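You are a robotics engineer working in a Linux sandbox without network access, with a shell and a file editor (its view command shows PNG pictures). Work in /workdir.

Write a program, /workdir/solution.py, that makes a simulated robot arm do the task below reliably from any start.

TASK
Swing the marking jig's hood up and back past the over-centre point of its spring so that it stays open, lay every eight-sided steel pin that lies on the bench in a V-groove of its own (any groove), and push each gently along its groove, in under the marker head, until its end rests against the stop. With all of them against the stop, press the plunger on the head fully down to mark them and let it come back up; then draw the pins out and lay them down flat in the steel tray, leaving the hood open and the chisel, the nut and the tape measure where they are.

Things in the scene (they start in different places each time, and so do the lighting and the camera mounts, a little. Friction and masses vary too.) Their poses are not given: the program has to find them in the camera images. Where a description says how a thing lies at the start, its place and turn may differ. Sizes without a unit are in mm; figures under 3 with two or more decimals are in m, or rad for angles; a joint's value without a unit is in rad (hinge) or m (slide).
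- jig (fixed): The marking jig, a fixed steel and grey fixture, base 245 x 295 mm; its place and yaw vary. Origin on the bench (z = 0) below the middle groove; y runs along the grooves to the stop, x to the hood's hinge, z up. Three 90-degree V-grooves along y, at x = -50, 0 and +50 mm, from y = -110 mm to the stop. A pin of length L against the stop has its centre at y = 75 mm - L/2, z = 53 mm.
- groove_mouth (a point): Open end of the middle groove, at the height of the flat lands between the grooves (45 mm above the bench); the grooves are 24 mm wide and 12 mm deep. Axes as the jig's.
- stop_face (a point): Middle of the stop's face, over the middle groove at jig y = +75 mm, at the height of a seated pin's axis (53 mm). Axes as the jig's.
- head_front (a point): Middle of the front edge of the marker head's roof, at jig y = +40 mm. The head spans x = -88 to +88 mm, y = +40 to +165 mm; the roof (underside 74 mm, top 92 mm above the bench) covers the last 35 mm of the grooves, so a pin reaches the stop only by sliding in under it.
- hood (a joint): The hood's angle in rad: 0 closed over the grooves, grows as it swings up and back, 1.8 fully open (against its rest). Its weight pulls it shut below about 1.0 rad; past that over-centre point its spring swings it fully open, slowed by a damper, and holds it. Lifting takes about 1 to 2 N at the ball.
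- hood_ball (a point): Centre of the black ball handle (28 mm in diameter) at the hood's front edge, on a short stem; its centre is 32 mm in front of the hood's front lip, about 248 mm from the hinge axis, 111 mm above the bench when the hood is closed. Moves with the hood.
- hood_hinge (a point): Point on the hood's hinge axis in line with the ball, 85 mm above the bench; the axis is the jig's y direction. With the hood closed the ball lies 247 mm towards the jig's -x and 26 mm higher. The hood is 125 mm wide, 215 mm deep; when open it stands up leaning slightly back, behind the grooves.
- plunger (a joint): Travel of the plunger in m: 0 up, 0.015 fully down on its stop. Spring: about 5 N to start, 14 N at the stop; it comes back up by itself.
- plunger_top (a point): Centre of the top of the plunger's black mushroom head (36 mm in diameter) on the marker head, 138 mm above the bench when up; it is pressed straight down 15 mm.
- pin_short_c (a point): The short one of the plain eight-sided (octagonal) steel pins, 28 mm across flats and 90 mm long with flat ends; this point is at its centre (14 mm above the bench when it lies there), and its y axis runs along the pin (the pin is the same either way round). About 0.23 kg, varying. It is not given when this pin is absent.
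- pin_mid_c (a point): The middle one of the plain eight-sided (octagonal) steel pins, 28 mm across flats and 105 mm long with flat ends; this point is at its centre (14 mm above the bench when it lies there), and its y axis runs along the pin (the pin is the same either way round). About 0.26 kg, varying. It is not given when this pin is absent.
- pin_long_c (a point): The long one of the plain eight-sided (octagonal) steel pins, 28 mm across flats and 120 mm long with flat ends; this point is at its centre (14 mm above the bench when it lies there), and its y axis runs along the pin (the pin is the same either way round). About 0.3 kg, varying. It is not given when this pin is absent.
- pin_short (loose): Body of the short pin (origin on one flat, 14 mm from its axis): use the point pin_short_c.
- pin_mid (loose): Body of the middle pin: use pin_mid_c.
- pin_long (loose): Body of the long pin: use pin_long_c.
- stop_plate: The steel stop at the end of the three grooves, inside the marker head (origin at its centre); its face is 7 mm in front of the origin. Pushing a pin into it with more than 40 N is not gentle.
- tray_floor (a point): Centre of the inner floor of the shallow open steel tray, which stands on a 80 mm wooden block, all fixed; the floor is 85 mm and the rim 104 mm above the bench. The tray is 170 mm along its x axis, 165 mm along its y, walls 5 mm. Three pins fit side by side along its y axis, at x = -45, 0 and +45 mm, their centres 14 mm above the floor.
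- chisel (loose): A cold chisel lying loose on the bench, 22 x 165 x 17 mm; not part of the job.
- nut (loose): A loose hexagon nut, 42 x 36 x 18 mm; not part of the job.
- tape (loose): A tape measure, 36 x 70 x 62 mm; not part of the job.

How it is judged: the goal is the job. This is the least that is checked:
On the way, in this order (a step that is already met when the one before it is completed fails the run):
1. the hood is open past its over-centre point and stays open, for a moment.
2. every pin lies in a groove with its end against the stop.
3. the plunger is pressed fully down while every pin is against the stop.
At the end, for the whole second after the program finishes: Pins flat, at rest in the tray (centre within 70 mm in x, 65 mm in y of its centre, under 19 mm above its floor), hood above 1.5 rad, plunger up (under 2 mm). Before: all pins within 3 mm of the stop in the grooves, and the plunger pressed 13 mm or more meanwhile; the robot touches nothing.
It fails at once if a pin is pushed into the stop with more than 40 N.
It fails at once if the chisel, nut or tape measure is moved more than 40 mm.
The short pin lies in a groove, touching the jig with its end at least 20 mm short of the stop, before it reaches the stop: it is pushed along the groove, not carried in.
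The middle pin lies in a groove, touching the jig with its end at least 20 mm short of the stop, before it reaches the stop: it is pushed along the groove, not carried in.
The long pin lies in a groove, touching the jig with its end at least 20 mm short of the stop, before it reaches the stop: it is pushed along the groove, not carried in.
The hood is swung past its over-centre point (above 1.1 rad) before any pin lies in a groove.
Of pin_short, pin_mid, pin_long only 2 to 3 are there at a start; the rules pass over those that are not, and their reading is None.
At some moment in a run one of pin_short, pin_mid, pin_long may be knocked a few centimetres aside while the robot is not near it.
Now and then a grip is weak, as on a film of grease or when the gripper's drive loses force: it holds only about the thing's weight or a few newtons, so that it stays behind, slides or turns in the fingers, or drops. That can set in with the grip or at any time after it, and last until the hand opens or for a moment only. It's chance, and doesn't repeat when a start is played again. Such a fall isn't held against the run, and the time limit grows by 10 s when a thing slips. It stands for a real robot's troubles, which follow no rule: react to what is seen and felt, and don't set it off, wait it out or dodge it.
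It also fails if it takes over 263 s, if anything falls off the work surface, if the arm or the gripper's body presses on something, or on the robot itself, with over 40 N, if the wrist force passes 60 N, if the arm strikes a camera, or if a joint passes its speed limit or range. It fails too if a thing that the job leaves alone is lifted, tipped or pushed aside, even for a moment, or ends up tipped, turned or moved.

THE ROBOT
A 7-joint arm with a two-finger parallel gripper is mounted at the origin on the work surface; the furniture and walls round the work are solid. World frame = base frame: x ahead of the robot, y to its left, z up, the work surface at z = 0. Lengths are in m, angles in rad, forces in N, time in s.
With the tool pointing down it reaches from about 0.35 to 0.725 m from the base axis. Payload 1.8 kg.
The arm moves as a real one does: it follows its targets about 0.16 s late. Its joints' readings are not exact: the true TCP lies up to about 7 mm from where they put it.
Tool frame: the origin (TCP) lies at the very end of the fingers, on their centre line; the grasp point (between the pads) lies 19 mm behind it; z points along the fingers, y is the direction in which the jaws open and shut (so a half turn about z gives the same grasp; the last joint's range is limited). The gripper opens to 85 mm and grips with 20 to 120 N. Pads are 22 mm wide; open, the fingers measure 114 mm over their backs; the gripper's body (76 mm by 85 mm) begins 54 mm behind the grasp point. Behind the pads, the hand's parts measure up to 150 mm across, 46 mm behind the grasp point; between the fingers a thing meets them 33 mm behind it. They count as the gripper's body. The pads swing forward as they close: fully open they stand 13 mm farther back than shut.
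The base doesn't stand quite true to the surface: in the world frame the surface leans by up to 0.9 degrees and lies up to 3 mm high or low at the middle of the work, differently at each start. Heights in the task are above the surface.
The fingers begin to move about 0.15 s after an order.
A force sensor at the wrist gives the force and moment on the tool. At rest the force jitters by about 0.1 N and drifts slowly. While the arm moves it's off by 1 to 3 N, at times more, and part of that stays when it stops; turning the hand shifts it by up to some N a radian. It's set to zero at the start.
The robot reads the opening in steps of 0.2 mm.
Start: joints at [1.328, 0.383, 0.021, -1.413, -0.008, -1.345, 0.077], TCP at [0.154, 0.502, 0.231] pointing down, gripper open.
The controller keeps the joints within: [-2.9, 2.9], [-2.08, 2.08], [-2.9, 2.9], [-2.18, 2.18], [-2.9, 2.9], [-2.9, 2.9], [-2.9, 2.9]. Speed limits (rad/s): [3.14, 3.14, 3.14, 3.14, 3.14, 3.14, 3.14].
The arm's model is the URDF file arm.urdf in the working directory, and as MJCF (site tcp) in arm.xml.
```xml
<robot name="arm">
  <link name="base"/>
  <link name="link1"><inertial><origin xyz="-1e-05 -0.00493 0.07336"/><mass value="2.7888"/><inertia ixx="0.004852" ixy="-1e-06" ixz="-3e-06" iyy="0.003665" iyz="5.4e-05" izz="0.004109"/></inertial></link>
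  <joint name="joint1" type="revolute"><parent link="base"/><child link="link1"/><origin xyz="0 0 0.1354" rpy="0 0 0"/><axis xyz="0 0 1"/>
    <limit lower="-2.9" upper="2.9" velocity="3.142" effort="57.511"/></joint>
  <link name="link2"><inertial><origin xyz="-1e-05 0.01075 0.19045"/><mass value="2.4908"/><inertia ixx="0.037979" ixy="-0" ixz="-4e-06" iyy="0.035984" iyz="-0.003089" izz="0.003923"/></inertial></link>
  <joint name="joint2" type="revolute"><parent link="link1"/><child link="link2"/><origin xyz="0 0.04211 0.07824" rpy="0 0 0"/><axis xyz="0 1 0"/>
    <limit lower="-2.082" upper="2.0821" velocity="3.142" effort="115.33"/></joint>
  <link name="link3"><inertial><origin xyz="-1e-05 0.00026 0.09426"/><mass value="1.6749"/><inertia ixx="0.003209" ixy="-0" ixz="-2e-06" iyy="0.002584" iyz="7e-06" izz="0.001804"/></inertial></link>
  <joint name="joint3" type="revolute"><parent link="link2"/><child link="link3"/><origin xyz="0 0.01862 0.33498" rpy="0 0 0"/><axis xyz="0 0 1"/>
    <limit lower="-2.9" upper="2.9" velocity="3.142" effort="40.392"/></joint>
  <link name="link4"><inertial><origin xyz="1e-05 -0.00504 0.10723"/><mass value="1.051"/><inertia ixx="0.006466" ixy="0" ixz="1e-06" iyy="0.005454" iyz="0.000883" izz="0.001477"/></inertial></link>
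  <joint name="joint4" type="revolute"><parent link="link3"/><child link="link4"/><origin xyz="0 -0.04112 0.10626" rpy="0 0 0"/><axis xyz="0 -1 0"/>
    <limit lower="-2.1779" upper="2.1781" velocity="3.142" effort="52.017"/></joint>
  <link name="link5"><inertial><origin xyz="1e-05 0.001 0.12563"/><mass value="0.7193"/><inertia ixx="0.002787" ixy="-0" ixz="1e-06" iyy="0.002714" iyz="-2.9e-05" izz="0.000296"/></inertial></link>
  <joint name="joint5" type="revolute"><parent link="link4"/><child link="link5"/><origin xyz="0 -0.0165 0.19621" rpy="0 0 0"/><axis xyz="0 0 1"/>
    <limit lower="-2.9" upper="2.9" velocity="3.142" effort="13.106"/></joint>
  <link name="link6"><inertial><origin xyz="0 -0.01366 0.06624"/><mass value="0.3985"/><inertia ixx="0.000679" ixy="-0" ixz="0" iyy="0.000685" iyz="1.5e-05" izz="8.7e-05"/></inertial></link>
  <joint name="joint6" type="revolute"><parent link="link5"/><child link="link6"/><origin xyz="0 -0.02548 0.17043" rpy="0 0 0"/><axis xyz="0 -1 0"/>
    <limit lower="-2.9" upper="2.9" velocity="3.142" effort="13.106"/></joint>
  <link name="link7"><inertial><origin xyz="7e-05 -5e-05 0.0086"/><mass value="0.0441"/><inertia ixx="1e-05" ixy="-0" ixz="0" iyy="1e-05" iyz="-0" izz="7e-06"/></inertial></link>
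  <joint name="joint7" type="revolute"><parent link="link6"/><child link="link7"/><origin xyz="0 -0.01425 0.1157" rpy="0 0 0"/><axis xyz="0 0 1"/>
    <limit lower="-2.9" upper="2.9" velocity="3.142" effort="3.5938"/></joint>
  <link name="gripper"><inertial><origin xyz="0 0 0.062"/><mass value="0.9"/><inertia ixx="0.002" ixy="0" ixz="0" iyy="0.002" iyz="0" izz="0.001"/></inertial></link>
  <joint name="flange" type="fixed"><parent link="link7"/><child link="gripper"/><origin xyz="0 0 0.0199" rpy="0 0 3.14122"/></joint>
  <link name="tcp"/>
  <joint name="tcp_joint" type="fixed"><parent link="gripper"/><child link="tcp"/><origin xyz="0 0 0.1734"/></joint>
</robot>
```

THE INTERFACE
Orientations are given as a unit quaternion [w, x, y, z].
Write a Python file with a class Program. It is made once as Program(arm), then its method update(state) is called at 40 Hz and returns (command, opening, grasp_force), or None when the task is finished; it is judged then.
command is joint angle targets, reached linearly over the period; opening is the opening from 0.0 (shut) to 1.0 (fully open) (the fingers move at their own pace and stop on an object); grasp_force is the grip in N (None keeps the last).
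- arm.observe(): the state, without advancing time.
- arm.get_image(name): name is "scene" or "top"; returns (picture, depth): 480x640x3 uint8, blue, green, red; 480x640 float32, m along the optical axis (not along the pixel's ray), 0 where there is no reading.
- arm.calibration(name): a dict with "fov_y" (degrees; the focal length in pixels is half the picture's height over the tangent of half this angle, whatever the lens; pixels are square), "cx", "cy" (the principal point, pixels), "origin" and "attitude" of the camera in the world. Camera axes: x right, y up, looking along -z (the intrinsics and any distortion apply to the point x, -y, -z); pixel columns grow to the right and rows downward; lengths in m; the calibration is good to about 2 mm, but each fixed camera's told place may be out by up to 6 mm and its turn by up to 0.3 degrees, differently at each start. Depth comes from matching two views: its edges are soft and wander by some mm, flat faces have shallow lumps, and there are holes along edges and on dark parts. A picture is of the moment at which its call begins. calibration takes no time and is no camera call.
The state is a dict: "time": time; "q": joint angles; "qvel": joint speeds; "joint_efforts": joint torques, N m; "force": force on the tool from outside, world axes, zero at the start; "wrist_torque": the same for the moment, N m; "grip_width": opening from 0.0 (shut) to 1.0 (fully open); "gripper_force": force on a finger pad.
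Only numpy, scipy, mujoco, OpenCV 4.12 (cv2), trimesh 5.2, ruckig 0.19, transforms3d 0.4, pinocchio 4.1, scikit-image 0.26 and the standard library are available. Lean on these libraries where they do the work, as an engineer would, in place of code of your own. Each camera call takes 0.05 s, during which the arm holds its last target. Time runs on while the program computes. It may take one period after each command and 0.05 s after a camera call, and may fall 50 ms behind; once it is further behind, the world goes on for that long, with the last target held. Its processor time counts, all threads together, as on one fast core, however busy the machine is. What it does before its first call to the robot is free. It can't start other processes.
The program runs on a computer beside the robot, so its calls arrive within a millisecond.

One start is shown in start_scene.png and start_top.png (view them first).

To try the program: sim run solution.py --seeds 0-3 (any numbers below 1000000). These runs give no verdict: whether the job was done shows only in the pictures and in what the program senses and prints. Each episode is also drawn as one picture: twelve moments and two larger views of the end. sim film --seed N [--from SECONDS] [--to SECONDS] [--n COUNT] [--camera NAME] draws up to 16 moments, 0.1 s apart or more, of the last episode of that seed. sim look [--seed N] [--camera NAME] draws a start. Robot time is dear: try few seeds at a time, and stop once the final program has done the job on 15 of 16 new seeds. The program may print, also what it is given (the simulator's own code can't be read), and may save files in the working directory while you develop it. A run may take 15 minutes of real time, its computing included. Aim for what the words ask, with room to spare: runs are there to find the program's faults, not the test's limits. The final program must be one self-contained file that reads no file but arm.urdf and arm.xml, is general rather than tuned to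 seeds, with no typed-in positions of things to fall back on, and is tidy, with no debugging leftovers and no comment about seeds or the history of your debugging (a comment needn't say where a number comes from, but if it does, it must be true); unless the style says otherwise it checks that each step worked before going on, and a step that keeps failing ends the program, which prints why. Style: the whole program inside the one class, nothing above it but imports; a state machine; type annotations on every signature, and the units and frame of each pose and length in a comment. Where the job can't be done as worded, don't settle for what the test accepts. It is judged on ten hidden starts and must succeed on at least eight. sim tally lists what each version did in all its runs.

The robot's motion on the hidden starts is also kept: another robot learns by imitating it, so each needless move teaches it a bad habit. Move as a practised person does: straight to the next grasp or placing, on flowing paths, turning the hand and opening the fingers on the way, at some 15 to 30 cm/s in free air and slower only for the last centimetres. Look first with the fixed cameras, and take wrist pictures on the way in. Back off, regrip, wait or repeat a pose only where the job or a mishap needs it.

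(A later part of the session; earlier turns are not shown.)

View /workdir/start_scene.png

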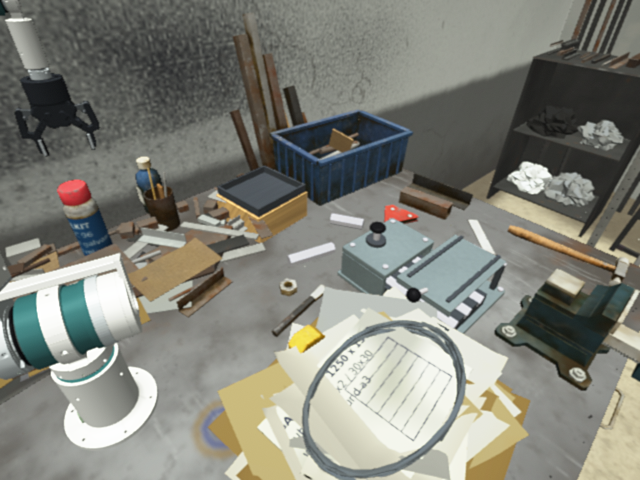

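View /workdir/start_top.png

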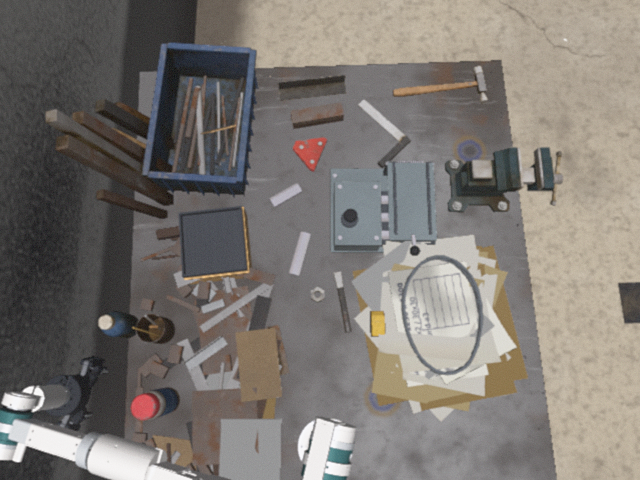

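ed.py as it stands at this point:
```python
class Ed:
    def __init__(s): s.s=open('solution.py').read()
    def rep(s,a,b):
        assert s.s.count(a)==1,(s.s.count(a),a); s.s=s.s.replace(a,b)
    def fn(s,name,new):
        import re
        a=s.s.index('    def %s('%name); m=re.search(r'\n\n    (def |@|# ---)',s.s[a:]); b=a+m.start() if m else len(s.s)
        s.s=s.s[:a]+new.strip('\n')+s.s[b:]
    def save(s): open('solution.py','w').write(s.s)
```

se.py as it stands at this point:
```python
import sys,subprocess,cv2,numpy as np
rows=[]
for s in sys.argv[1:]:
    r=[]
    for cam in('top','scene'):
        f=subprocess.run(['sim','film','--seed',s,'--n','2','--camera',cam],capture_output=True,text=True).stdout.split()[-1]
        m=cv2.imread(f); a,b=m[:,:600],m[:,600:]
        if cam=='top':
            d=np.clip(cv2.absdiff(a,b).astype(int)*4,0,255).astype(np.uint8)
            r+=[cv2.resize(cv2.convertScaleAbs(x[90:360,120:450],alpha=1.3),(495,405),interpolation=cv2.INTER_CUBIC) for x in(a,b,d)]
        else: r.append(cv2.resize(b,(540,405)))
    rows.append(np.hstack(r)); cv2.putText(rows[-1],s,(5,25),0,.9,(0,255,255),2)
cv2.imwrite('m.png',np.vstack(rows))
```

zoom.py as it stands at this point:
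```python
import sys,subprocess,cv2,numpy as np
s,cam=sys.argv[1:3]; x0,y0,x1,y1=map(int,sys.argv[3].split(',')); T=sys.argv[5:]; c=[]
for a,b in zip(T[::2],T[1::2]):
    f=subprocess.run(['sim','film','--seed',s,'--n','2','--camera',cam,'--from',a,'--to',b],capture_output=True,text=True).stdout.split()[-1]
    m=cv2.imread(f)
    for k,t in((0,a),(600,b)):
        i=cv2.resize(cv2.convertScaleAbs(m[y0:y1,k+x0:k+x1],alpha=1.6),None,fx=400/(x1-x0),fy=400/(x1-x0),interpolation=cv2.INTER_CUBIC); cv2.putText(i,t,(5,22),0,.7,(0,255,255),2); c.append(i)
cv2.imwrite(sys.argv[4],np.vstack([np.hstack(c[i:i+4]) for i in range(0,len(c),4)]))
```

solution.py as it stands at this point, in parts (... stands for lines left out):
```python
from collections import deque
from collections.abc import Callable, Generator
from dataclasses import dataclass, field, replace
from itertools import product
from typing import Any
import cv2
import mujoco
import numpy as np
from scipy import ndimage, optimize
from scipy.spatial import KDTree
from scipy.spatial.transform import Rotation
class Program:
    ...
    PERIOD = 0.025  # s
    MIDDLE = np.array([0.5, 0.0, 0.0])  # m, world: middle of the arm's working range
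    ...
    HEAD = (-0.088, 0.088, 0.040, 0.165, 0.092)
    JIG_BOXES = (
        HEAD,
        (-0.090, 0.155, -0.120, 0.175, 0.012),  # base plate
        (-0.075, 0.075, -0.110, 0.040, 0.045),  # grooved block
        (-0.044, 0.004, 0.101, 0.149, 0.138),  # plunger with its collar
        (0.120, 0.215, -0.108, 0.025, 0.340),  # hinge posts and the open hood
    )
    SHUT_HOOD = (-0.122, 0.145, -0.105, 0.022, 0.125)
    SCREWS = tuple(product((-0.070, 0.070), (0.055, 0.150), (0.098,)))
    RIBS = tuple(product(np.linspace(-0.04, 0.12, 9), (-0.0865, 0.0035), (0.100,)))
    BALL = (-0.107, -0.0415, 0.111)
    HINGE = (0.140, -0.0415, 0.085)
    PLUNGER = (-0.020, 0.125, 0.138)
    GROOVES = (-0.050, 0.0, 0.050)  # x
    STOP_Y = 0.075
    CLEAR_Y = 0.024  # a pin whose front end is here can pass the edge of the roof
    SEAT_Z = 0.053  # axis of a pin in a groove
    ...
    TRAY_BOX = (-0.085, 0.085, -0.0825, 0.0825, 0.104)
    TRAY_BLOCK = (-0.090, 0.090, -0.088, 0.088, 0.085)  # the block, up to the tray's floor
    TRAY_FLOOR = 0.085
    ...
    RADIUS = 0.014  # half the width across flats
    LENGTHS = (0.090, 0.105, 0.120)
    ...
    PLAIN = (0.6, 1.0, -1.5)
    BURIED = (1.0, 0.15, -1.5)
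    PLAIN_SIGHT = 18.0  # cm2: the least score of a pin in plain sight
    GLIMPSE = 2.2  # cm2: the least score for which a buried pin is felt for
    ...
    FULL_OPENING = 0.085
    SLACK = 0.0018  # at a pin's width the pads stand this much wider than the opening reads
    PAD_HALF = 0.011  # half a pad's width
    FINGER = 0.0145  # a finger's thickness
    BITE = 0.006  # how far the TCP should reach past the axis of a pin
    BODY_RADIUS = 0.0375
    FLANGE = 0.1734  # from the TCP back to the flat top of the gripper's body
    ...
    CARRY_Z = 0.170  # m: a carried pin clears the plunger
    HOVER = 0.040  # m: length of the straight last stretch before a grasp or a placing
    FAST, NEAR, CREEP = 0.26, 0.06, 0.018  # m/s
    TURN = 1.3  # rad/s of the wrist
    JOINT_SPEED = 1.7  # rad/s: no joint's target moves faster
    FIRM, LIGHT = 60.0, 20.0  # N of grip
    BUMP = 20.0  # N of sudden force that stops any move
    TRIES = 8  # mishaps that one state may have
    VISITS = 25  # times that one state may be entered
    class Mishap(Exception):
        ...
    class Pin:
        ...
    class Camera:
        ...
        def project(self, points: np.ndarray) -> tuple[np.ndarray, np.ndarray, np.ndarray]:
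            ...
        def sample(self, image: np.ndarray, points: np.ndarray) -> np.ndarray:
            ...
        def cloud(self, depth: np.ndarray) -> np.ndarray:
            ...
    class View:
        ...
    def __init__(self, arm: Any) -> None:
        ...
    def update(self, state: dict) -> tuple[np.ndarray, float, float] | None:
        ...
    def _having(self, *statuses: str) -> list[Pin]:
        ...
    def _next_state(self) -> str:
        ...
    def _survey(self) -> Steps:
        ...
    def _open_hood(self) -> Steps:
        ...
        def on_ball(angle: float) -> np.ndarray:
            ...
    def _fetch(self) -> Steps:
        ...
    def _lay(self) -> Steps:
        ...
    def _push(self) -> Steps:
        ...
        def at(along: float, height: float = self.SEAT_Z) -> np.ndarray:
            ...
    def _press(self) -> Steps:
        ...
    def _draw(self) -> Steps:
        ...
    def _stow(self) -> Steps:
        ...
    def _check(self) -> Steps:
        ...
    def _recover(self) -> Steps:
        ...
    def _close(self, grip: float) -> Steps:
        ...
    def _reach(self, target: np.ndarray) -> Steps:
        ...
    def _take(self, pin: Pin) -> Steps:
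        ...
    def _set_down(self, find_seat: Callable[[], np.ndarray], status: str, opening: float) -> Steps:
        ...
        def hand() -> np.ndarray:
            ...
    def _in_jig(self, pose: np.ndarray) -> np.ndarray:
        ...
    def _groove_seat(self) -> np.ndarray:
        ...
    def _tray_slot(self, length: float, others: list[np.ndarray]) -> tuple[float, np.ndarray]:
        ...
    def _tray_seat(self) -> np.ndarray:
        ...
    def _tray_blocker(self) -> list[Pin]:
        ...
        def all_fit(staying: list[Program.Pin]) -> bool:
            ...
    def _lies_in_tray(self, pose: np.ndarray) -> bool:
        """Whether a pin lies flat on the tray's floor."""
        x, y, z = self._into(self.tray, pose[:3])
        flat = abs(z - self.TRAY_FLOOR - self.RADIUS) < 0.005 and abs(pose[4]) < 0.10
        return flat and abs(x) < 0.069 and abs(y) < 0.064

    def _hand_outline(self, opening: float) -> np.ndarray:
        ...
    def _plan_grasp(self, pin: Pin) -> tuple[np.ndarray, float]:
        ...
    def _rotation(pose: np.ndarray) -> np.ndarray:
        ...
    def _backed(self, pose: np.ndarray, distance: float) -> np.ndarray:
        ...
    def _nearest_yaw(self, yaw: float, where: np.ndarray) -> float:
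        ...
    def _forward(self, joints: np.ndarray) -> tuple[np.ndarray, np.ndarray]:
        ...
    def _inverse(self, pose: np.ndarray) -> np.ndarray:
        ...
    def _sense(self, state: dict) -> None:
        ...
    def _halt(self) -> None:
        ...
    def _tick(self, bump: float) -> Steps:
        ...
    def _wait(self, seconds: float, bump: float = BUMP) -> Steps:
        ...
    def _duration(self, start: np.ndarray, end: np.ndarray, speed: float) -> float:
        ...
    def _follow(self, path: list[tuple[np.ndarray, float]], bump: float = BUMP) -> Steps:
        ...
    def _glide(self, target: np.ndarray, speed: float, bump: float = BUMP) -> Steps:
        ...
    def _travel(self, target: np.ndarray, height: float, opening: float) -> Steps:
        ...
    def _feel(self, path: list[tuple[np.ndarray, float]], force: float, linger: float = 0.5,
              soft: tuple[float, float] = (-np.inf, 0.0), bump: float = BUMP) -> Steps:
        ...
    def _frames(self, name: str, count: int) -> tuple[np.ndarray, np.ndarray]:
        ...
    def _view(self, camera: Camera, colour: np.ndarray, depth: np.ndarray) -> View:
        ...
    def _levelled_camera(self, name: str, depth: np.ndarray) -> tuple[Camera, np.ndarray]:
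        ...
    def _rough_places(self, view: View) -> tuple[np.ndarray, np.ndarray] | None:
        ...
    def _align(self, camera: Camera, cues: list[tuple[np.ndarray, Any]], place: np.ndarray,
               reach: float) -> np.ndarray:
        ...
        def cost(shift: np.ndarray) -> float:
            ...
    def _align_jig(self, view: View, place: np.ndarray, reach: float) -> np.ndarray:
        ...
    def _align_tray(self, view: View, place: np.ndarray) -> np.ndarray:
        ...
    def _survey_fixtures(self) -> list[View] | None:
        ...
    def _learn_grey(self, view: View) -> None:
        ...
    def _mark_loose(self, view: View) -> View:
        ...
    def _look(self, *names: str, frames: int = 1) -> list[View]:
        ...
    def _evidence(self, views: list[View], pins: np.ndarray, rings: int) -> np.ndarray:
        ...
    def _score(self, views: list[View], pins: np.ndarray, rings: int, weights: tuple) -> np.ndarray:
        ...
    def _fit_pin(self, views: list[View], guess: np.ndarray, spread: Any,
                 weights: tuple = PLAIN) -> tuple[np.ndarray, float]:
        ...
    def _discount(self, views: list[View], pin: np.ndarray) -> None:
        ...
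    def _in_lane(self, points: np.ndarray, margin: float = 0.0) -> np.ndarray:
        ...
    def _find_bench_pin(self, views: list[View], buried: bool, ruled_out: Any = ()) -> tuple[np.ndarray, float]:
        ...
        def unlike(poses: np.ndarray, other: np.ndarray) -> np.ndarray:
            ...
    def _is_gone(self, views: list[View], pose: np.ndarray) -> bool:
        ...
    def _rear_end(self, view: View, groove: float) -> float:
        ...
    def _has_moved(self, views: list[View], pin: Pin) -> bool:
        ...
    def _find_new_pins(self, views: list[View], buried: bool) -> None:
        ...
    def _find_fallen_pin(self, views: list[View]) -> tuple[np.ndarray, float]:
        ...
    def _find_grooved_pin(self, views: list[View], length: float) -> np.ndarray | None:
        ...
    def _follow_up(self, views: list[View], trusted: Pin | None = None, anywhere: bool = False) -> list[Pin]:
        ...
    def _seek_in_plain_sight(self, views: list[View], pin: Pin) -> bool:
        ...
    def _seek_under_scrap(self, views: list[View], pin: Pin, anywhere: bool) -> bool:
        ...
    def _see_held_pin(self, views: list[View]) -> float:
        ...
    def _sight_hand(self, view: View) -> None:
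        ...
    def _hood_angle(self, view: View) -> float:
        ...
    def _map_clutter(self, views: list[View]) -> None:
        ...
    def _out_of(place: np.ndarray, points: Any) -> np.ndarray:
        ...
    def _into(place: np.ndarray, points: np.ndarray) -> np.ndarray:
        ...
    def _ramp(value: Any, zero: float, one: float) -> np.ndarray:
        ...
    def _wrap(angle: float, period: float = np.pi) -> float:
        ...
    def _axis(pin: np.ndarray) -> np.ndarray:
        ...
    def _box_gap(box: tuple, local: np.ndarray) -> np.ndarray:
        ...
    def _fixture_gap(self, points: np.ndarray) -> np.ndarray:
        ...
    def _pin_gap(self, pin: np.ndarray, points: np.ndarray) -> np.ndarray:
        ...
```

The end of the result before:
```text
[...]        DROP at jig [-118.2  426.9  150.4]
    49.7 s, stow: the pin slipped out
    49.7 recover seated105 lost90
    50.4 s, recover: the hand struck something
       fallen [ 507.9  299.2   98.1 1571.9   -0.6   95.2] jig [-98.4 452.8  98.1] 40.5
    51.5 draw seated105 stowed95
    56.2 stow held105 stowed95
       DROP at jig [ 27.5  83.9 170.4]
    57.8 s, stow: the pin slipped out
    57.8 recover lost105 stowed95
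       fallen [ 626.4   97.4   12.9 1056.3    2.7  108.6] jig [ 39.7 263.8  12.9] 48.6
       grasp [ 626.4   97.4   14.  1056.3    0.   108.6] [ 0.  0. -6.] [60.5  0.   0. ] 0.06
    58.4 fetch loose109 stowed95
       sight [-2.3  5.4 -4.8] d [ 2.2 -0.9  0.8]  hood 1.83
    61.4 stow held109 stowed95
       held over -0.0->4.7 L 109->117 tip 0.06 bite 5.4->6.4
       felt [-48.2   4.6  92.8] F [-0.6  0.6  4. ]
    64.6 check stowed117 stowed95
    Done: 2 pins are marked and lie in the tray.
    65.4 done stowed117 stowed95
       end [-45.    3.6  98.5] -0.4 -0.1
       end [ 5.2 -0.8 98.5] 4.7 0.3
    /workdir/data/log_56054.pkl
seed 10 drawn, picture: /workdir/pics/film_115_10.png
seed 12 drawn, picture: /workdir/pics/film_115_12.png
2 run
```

```bash
cd /workdir && cp dev.py hid.py && cat >> hid.py <<'EOF'

Dev=Program
class Program(Dev):
    a=b=True
    def _follow_up(s,v,*x,**k):
        r=super()._follow_up(v,*x,**k)
        if s.state=='stow' and s.a and s._having('stowed'):
            s.a=False; p=s._having('stowed')[0]; p.status='lost'; print('   FORCED lost'); return [p]
        return r
    def _tray_seat(s):
        if len(s._having('stowed'))==2 and s.mishaps['stow']<2:
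            return s._having('stowed')[0].pose[:4].copy()+[.004,0,0,0]
        return super()._tray_seat()
EOF
sim run hid.py --seeds 107 | tail -42
```

```text
       felt [-48.9 -31.1  48.6] F [0.9 0.8 3.5]
    37.6 push laid105 seated120 seated90
       felt [-51.1 -41.   54.5] F [ 3.9 -4.3  0.4]
    40.9 press seated105 seated120 seated90
       felt [-19.9 123.6 122. ] F [-4.6  1.5 22.8]
    44.1 draw seated105 seated120 seated90
    47.1 stow held105 seated120 seated90
       held over 4.7->6.3 L 105->105 tip 0.01 bite 4.7->4.4
       felt [46.3 -6.6 94. ] F [0.2 0.7 2.8]
    51.4 draw stowed105 seated120 seated90
       gone? True [ 565.6  292.9   99.  1718.     0.   105. ] [14.2  1.7 12.5]
       moved stowed [ 20.9 478.7  99. ]
       fallen [ 578.5  312.7   96.5 1736.2  -23.4   99.1] jig [ 35.3 497.6  96.5] 33.8
    55.9 stow stowed99 held120 seated90
       held over -0.3->3.0 L 120->120 tip 0.00 bite 4.8->3.5
       FORCED lost
    58.4 s, stow: a pin near the seat has moved, and the hand hides it
    58.4 recover lost99 held120 seated90
       held over 3.0->3.2 L 120->120 tip 0.01 bite 3.5->3.1
       fallen [ 579.   313.9   97.  1706.4  -19.   100.3] jig [ 35.8 498.7  97. ] 57.2
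    59.7 stow stowed100 held120 seated90
       held over 3.2->-0.3 L 120->120 tip 0.02 bite 3.1->3.2
       felt [-45.7   0.2  94.1] F [0.5 0.7 3.9]
    62.3 draw stowed100 stowed120 seated90
    66.8 stow stowed100 stowed120 held90
       held over 11.4->12.4 L 90->90 tip 0.00 bite 5.2->5.3
       felt [ 67.8   5.5 121. ] F [-1.1  0.4 16.3]
    70.0 s, stow: the pin came down on something
    70.0 recover stowed100 stowed120 held90
       held over 12.4->13.2 L 90->90 tip 0.04 bite 5.3->4.4
    71.4 stow stowed100 stowed120 held90
       held over 13.2->13.1 L 90->90 tip 0.02 bite 4.4->5.4
       felt [  0.7 -12.7  92.5] F [0.4 1.  3.3]
    74.0 check stowed100 stowed120 stowed90
    Done: 3 pins are marked and lie in the tray.
    74.8 done stowed100 stowed120 stowed90
       end [62.3 19.6 96.4] 0.7 -0.6
       end [-48.7  -0.3  98.1] 1.3 0.5
       end [-3.5  1.  96.3] 2.4 -1.4
    /workdir/data/log_57869.pkl
seed 107 drawn, picture: /workdir/pics/film_116_107.png
1 run
```

```bash
cd /workdir && python - <<'EOF'
from ed import Ed
e=Ed(); e.rep("return flat and abs(x) < 0.069 and abs(y) < 0.064","return flat and max(abs(x), abs(y)) < 0.075  # m: the walls keep a flat pin nearer than that"); e.save()
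EOF
awk 'length>120' solution.py; grep -n -i "seed\|debug\|todo" solution.py; sim run solution.py --seeds 200-203 && python se.py 200 201 202 203
```

View /workdir/m.png

```text
1045:        seeds = np.vstack([view.points[((view.steel if buried else view.likely) > 0.7)
1047:        seeds = seeds[self._in_lane(seeds)]
1048:        count = 5000 if len(seeds) else 0
1051:        trials[:, :2] = (self.random.choice(seeds, count)[:, :2] + self.random.normal(0.0, 0.008, (count, 2))
1102:        changes, seeds, count, length = [], [], 6000, min(self.LENGTHS)
1109:            seeds.append(points + 0.8 * self.RADIUS * view.camera.rotation[:, 2])
1110:        seeds = np.vstack(seeds)
1111:        if not len(seeds):
1116:        trials[:, :3] = (self.random.choice(seeds, count) + self.random.normal(0.0, 0.003, (count, 3))
seed 200: ran (71.76 s, 0.28 s of it while the program computed)
  peaks (forces smoothed over 0.04 s; joint_speed as a share of its limit): {'wrist_N': 26.66, 'joint_speed': 0.44}
  printed:
    Done: 3 pins are marked and lie in the tray.
seed 201: ran (56.63 s, 0.57 s of it while the program computed)
  peaks (forces smoothed over 0.04 s; joint_speed as a share of its limit): {'wrist_N': 25.79, 'joint_speed': 0.94}
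  printed:
    23.6 s, lay: the pin slipped out
    Done: 2 pins are marked and lie in the tray.
seed 202: ran (71.7 s, 0.3 s of it while the program computed)
  peaks (forces smoothed over 0.04 s; joint_speed as a share of its limit): {'wrist_N': 26.46, 'joint_speed': 0.48}
  printed:
    Done: 3 pins are marked and lie in the tray.
seed 203: ran (56.22 s, 0.39 s of it while the program computed)
  peaks (forces smoothed over 0.04 s; joint_speed as a share of its limit): {'wrist_N': 25.81, 'joint_speed': 0.42}
  printed:
    12.6 s, lay: the pin slipped out
    Done: 2 pins are marked and lie in the tray.
seed 200 drawn, picture: /workdir/pics/film_120_200.png
seed 201 drawn, picture: /workdir/pics/film_120_201.png
seed 202 drawn, picture: /workdir/pics/film_120_202.png
seed 203 drawn, picture: /workdir/pics/film_120_203.png
4 run
```

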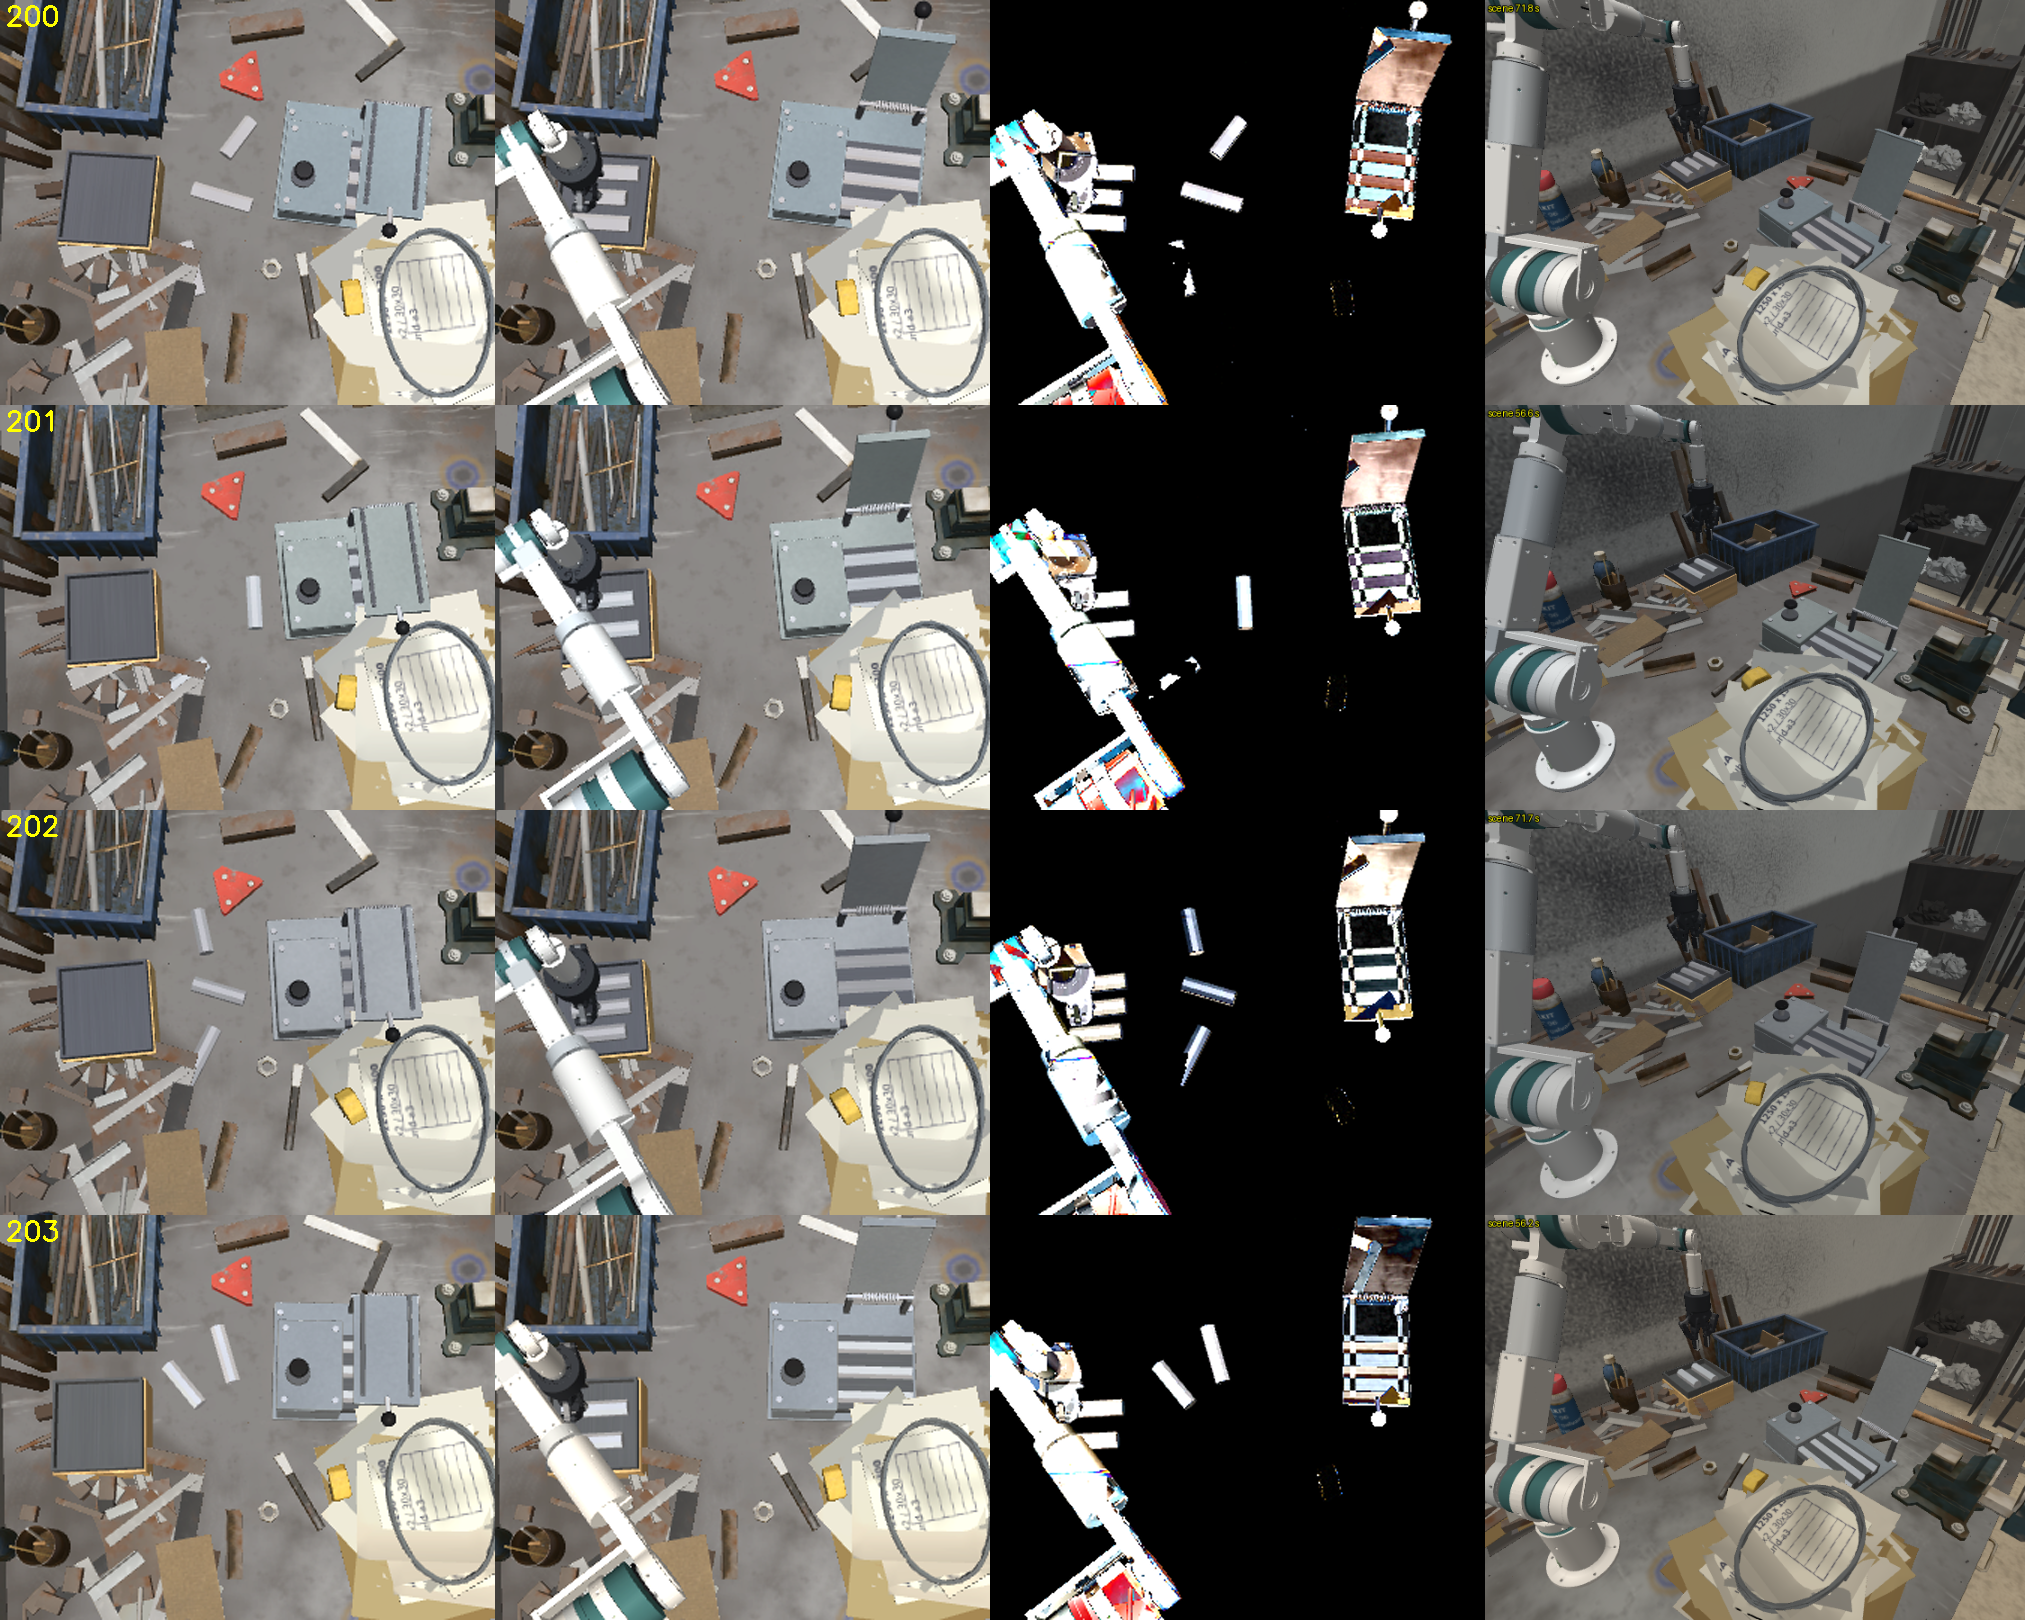

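```bash
cd /workdir && python zoom.py 201 scene 160,120,330,290 m1.png 21.5 22 22.4 22.6 22.8 23 23.2 23.4 23.6 23.8 24.2 25 26 27 27.6 28.2; python - <<'EOF'
import pickle,glob,numpy as np
np.set_printoptions(precision=2,suppress=True,linewidth=170)
for f in sorted(glob.glob('data/log_*')):
    L=pickle.load(open(f,'rb'))[0]; t=np.array([l[0] for l in L]); q=np.array([l[7] for l in L])
    v=np.diff(q,axis=0)/np.diff(t)[:,None]; a=abs(v[1:-1]-(v[:-2]+v[2:])/2)
    print(f,a.max(0))
    for i in np.argsort(-a[:,4:].max(1))[:3]: print('    %.2f'%t[i+1],L[i+1][1],a[i],'w %.1f->%.1f'%(L[i][5]*1e3,L[i+3][5]*1e3),'g %.0f'%L[i+2][6],'dt',np.diff(t[i:i+4]))
EOF
```

View /workdir/m1.png

```text
data/log_55455.pkl [0.05 0.04 0.1  0.05 0.3  0.15 0.55]
    63.07 draw [0.01 0.02 0.   0.01 0.07 0.15 0.55] w 36.8->27.9 g 10 dt [0.02 0.03 0.02]
    54.94 draw [0.02 0.01 0.03 0.04 0.1  0.11 0.52] w 36.6->27.9 g 4 dt [0.02 0.03 0.02]
    63.09 draw [0.01 0.04 0.01 0.03 0.06 0.12 0.31] w 33.0->27.9 g 64 dt [0.03 0.02 0.02]
data/log_55916.pkl [0.06 0.05 0.12 0.05 0.37 0.15 0.53]
    56.22 draw [0.02 0.01 0.02 0.04 0.06 0.15 0.53] w 36.8->27.9 g 6 dt [0.03 0.02 0.02]
    47.32 draw [0.01 0.01 0.01 0.02 0.04 0.09 0.44] w 36.8->27.9 g 7 dt [0.02 0.03 0.02]
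    9.10 fetch [0.05 0.   0.03 0.01 0.37 0.01 0.04] w 60.0->60.0 g 0 dt [0.03 0.03 0.03]
data/log_56054.pkl [0.07 0.06 0.16 0.05 0.37 0.22 0.41]
    50.34 recover [0.04 0.02 0.08 0.03 0.1  0.12 0.41] w 12.8->7.9 g 59 dt [0.03 0.02 0.02]
    50.32 recover [0.03 0.01 0.16 0.02 0.37 0.22 0.14] w 12.8->10.1 g 41 dt [0.02 0.03 0.02]
    50.44 recover [0.05 0.01 0.   0.03 0.32 0.05 0.02] w 4.4->1.8 g 0 dt [0.02 0.03 0.02]
data/log_56358.pkl [0.06 0.04 0.1  0.04 0.35 0.12 0.76]
    42.81 lay [0.01 0.02 0.03 0.01 0.03 0.11 0.76] w 28.7->27.9 g 61 dt [0.03 0.02 0.02]
    70.63 draw [0.01 0.01 0.02 0.04 0.05 0.09 0.46] w 36.8->27.9 g 5 dt [0.03 0.02 0.03]
    42.83 lay [0.01 0.01 0.02 0.   0.06 0.07 0.46] w 28.5->27.9 g 61 dt [0.02 0.02 0.02]
data/log_56642.pkl [0.05 0.04 0.08 0.05 0.27 0.13 0.52]
    42.98 draw [0.02 0.01 0.03 0.04 0.06 0.13 0.52] w 36.8->27.9 g 5 dt [0.02 0.02 0.02]
    9.07 fetch [0.05 0.   0.02 0.   0.27 0.   0.07] w 60.0->60.0 g 0 dt [0.03 0.02 0.03]
    30.96 press [0.04 0.   0.02 0.01 0.26 0.03 0.  ] w 1.8->1.8 g 0 dt [0.03 0.02 0.02]
data/log_56737.pkl [0.05 0.04 0.12 0.07 0.29 0.15 0.51]
    59.08 draw [0.02 0.01 0.02 0.04 0.11 0.14 0.51] w 36.6->27.9 g 4 dt [0.03 0.02 0.02]
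    73.67 draw [0.01 0.01 0.02 0.03 0.06 0.09 0.43] w 36.8->27.9 g 6 dt [0.03 0.02 0.03]
    41.60 lay [0.01 0.02 0.01 0.   0.11 0.   0.31] w 27.9->35.7 g 0 dt [0.02 0.02 0.02]
data/log_56887.pkl [0.08 0.06 0.08 0.05 0.32 0.1  0.51]
    13.43 lay [0.01 0.01 0.   0.02 0.15 0.   0.51] w 34.1->34.1 g 0 dt [0.03 0.02 0.03]
    13.40 lay [0.01 0.   0.   0.01 0.02 0.   0.49] w 34.1->34.1 g 2 dt [0.03 0.03 0.02]
    61.90 lay [0.05 0.01 0.   0.04 0.32 0.1  0.03] w 27.9->27.9 g 62 dt [0.02 0.08 0.02]
data/log_57281.pkl [0.04 0.04 0.08 0.05 0.22 0.14 0.47]
    61.77 draw [0.01 0.01 0.01 0.03 0.07 0.08 0.47] w 36.8->27.9 g 5 dt [0.02 0.02 0.03]
    44.02 lay [0.   0.   0.   0.01 0.02 0.   0.37] w 27.9->27.9 g 64 dt [0.02 0.02 0.03]
    70.30 stow [0.   0.   0.   0.03 0.02 0.1  0.31] w 34.1->28.7 g 40 dt [0.02 0.03 0.02]
data/log_57849.pkl [0.04 0.04 0.11 0.04 0.25 0.15 0.58]
    66.89 draw [0.01 0.01 0.01 0.   0.04 0.15 0.58] w 36.8->27.9 g 9 dt [0.03 0.03 0.02]
    57.89 draw [0.02 0.01 0.03 0.04 0.07 0.11 0.51] w 36.6->27.9 g 4 dt [0.02 0.02 0.02]
    27.37 lay [0.   0.   0.   0.   0.   0.01 0.47] w 27.9->27.9 g 64 dt [0.03 0.02 0.02]
data/log_57869.pkl [0.05 0.04 0.06 0.05 0.28 0.16 0.5 ]
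    65.94 draw [0.02 0.   0.02 0.04 0.1  0.16 0.5 ] w 36.8->27.9 g 5 dt [0.02 0.03 0.02]
    33.48 fetch [0.01 0.02 0.01 0.03 0.02 0.07 0.44] w 34.7->27.9 g 57 dt [0.02 0.02 0.02]
    42.40 press [0.04 0.   0.02 0.01 0.28 0.05 0.  ] w 1.8->1.8 g 0 dt [0.02 0.02 0.03]
data/log_58200.pkl [0.09 0.04 0.22 0.06 0.72 0.15 1.12]
    59.71 stow [0.02 0.01 0.11 0.04 0.07 0.01 1.12] w 27.9->27.9 g 61 dt [0.02 0.02 0.02]
    59.73 stow [0.01 0.01 0.09 0.01 0.24 0.05 0.91] w 27.9->27.9 g 61 dt [0.02 0.02 0.02]
    59.68 stow [0.09 0.03 0.07 0.05 0.72 0.01 0.74] w 27.9->27.9 g 61 dt [0.03 0.02 0.02]
data/log_58298.pkl [0.06 0.05 0.13 0.05 0.4  0.1  0.36]
    9.16 fetch [0.06 0.   0.02 0.01 0.4  0.01 0.16] w 59.9->59.9 g 0 dt [0.03 0.02 0.03]
    28.68 lay [0.01 0.02 0.01 0.   0.1  0.   0.36] w 26.1->35.6 g 0 dt [0.02 0.03 0.02]
    9.03 fetch [0.03 0.   0.13 0.01 0.29 0.01 0.01] w 59.9->59.9 g 0 dt [0.03 0.02 0.03]
data/log_59121.pkl [0.09 0.06 0.09 0.05 0.29 0.15 0.38]
    65.55 draw [0.   0.02 0.01 0.02 0.02 0.12 0.38] w 36.8->27.9 g 9 dt [0.02 0.03 0.02]
    39.02 lay [0.   0.   0.   0.   0.   0.   0.34] w 28.1->28.1 g 60 dt [0.02 0.02 0.03]
    33.60 fetch [0.04 0.   0.03 0.   0.29 0.05 0.03] w 59.5->60.0 g 0 dt [0.02 0.02 0.02]
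data/log_59240.pkl [0.05 0.04 0.09 0.05 0.34 0.16 0.39]
    44.25 draw [0.   0.01 0.   0.02 0.06 0.16 0.39] w 36.8->27.9 g 6 dt [0.02 0.02 0.02]
    9.20 fetch [0.05 0.   0.03 0.01 0.34 0.01 0.01] w 60.0->60.0 g 0 dt [0.02 0.03 0.03]
    26.73 lay [0.   0.   0.   0.   0.01 0.02 0.32] w 27.9->27.9 g 64 dt [0.03 0.02 0.02]
```

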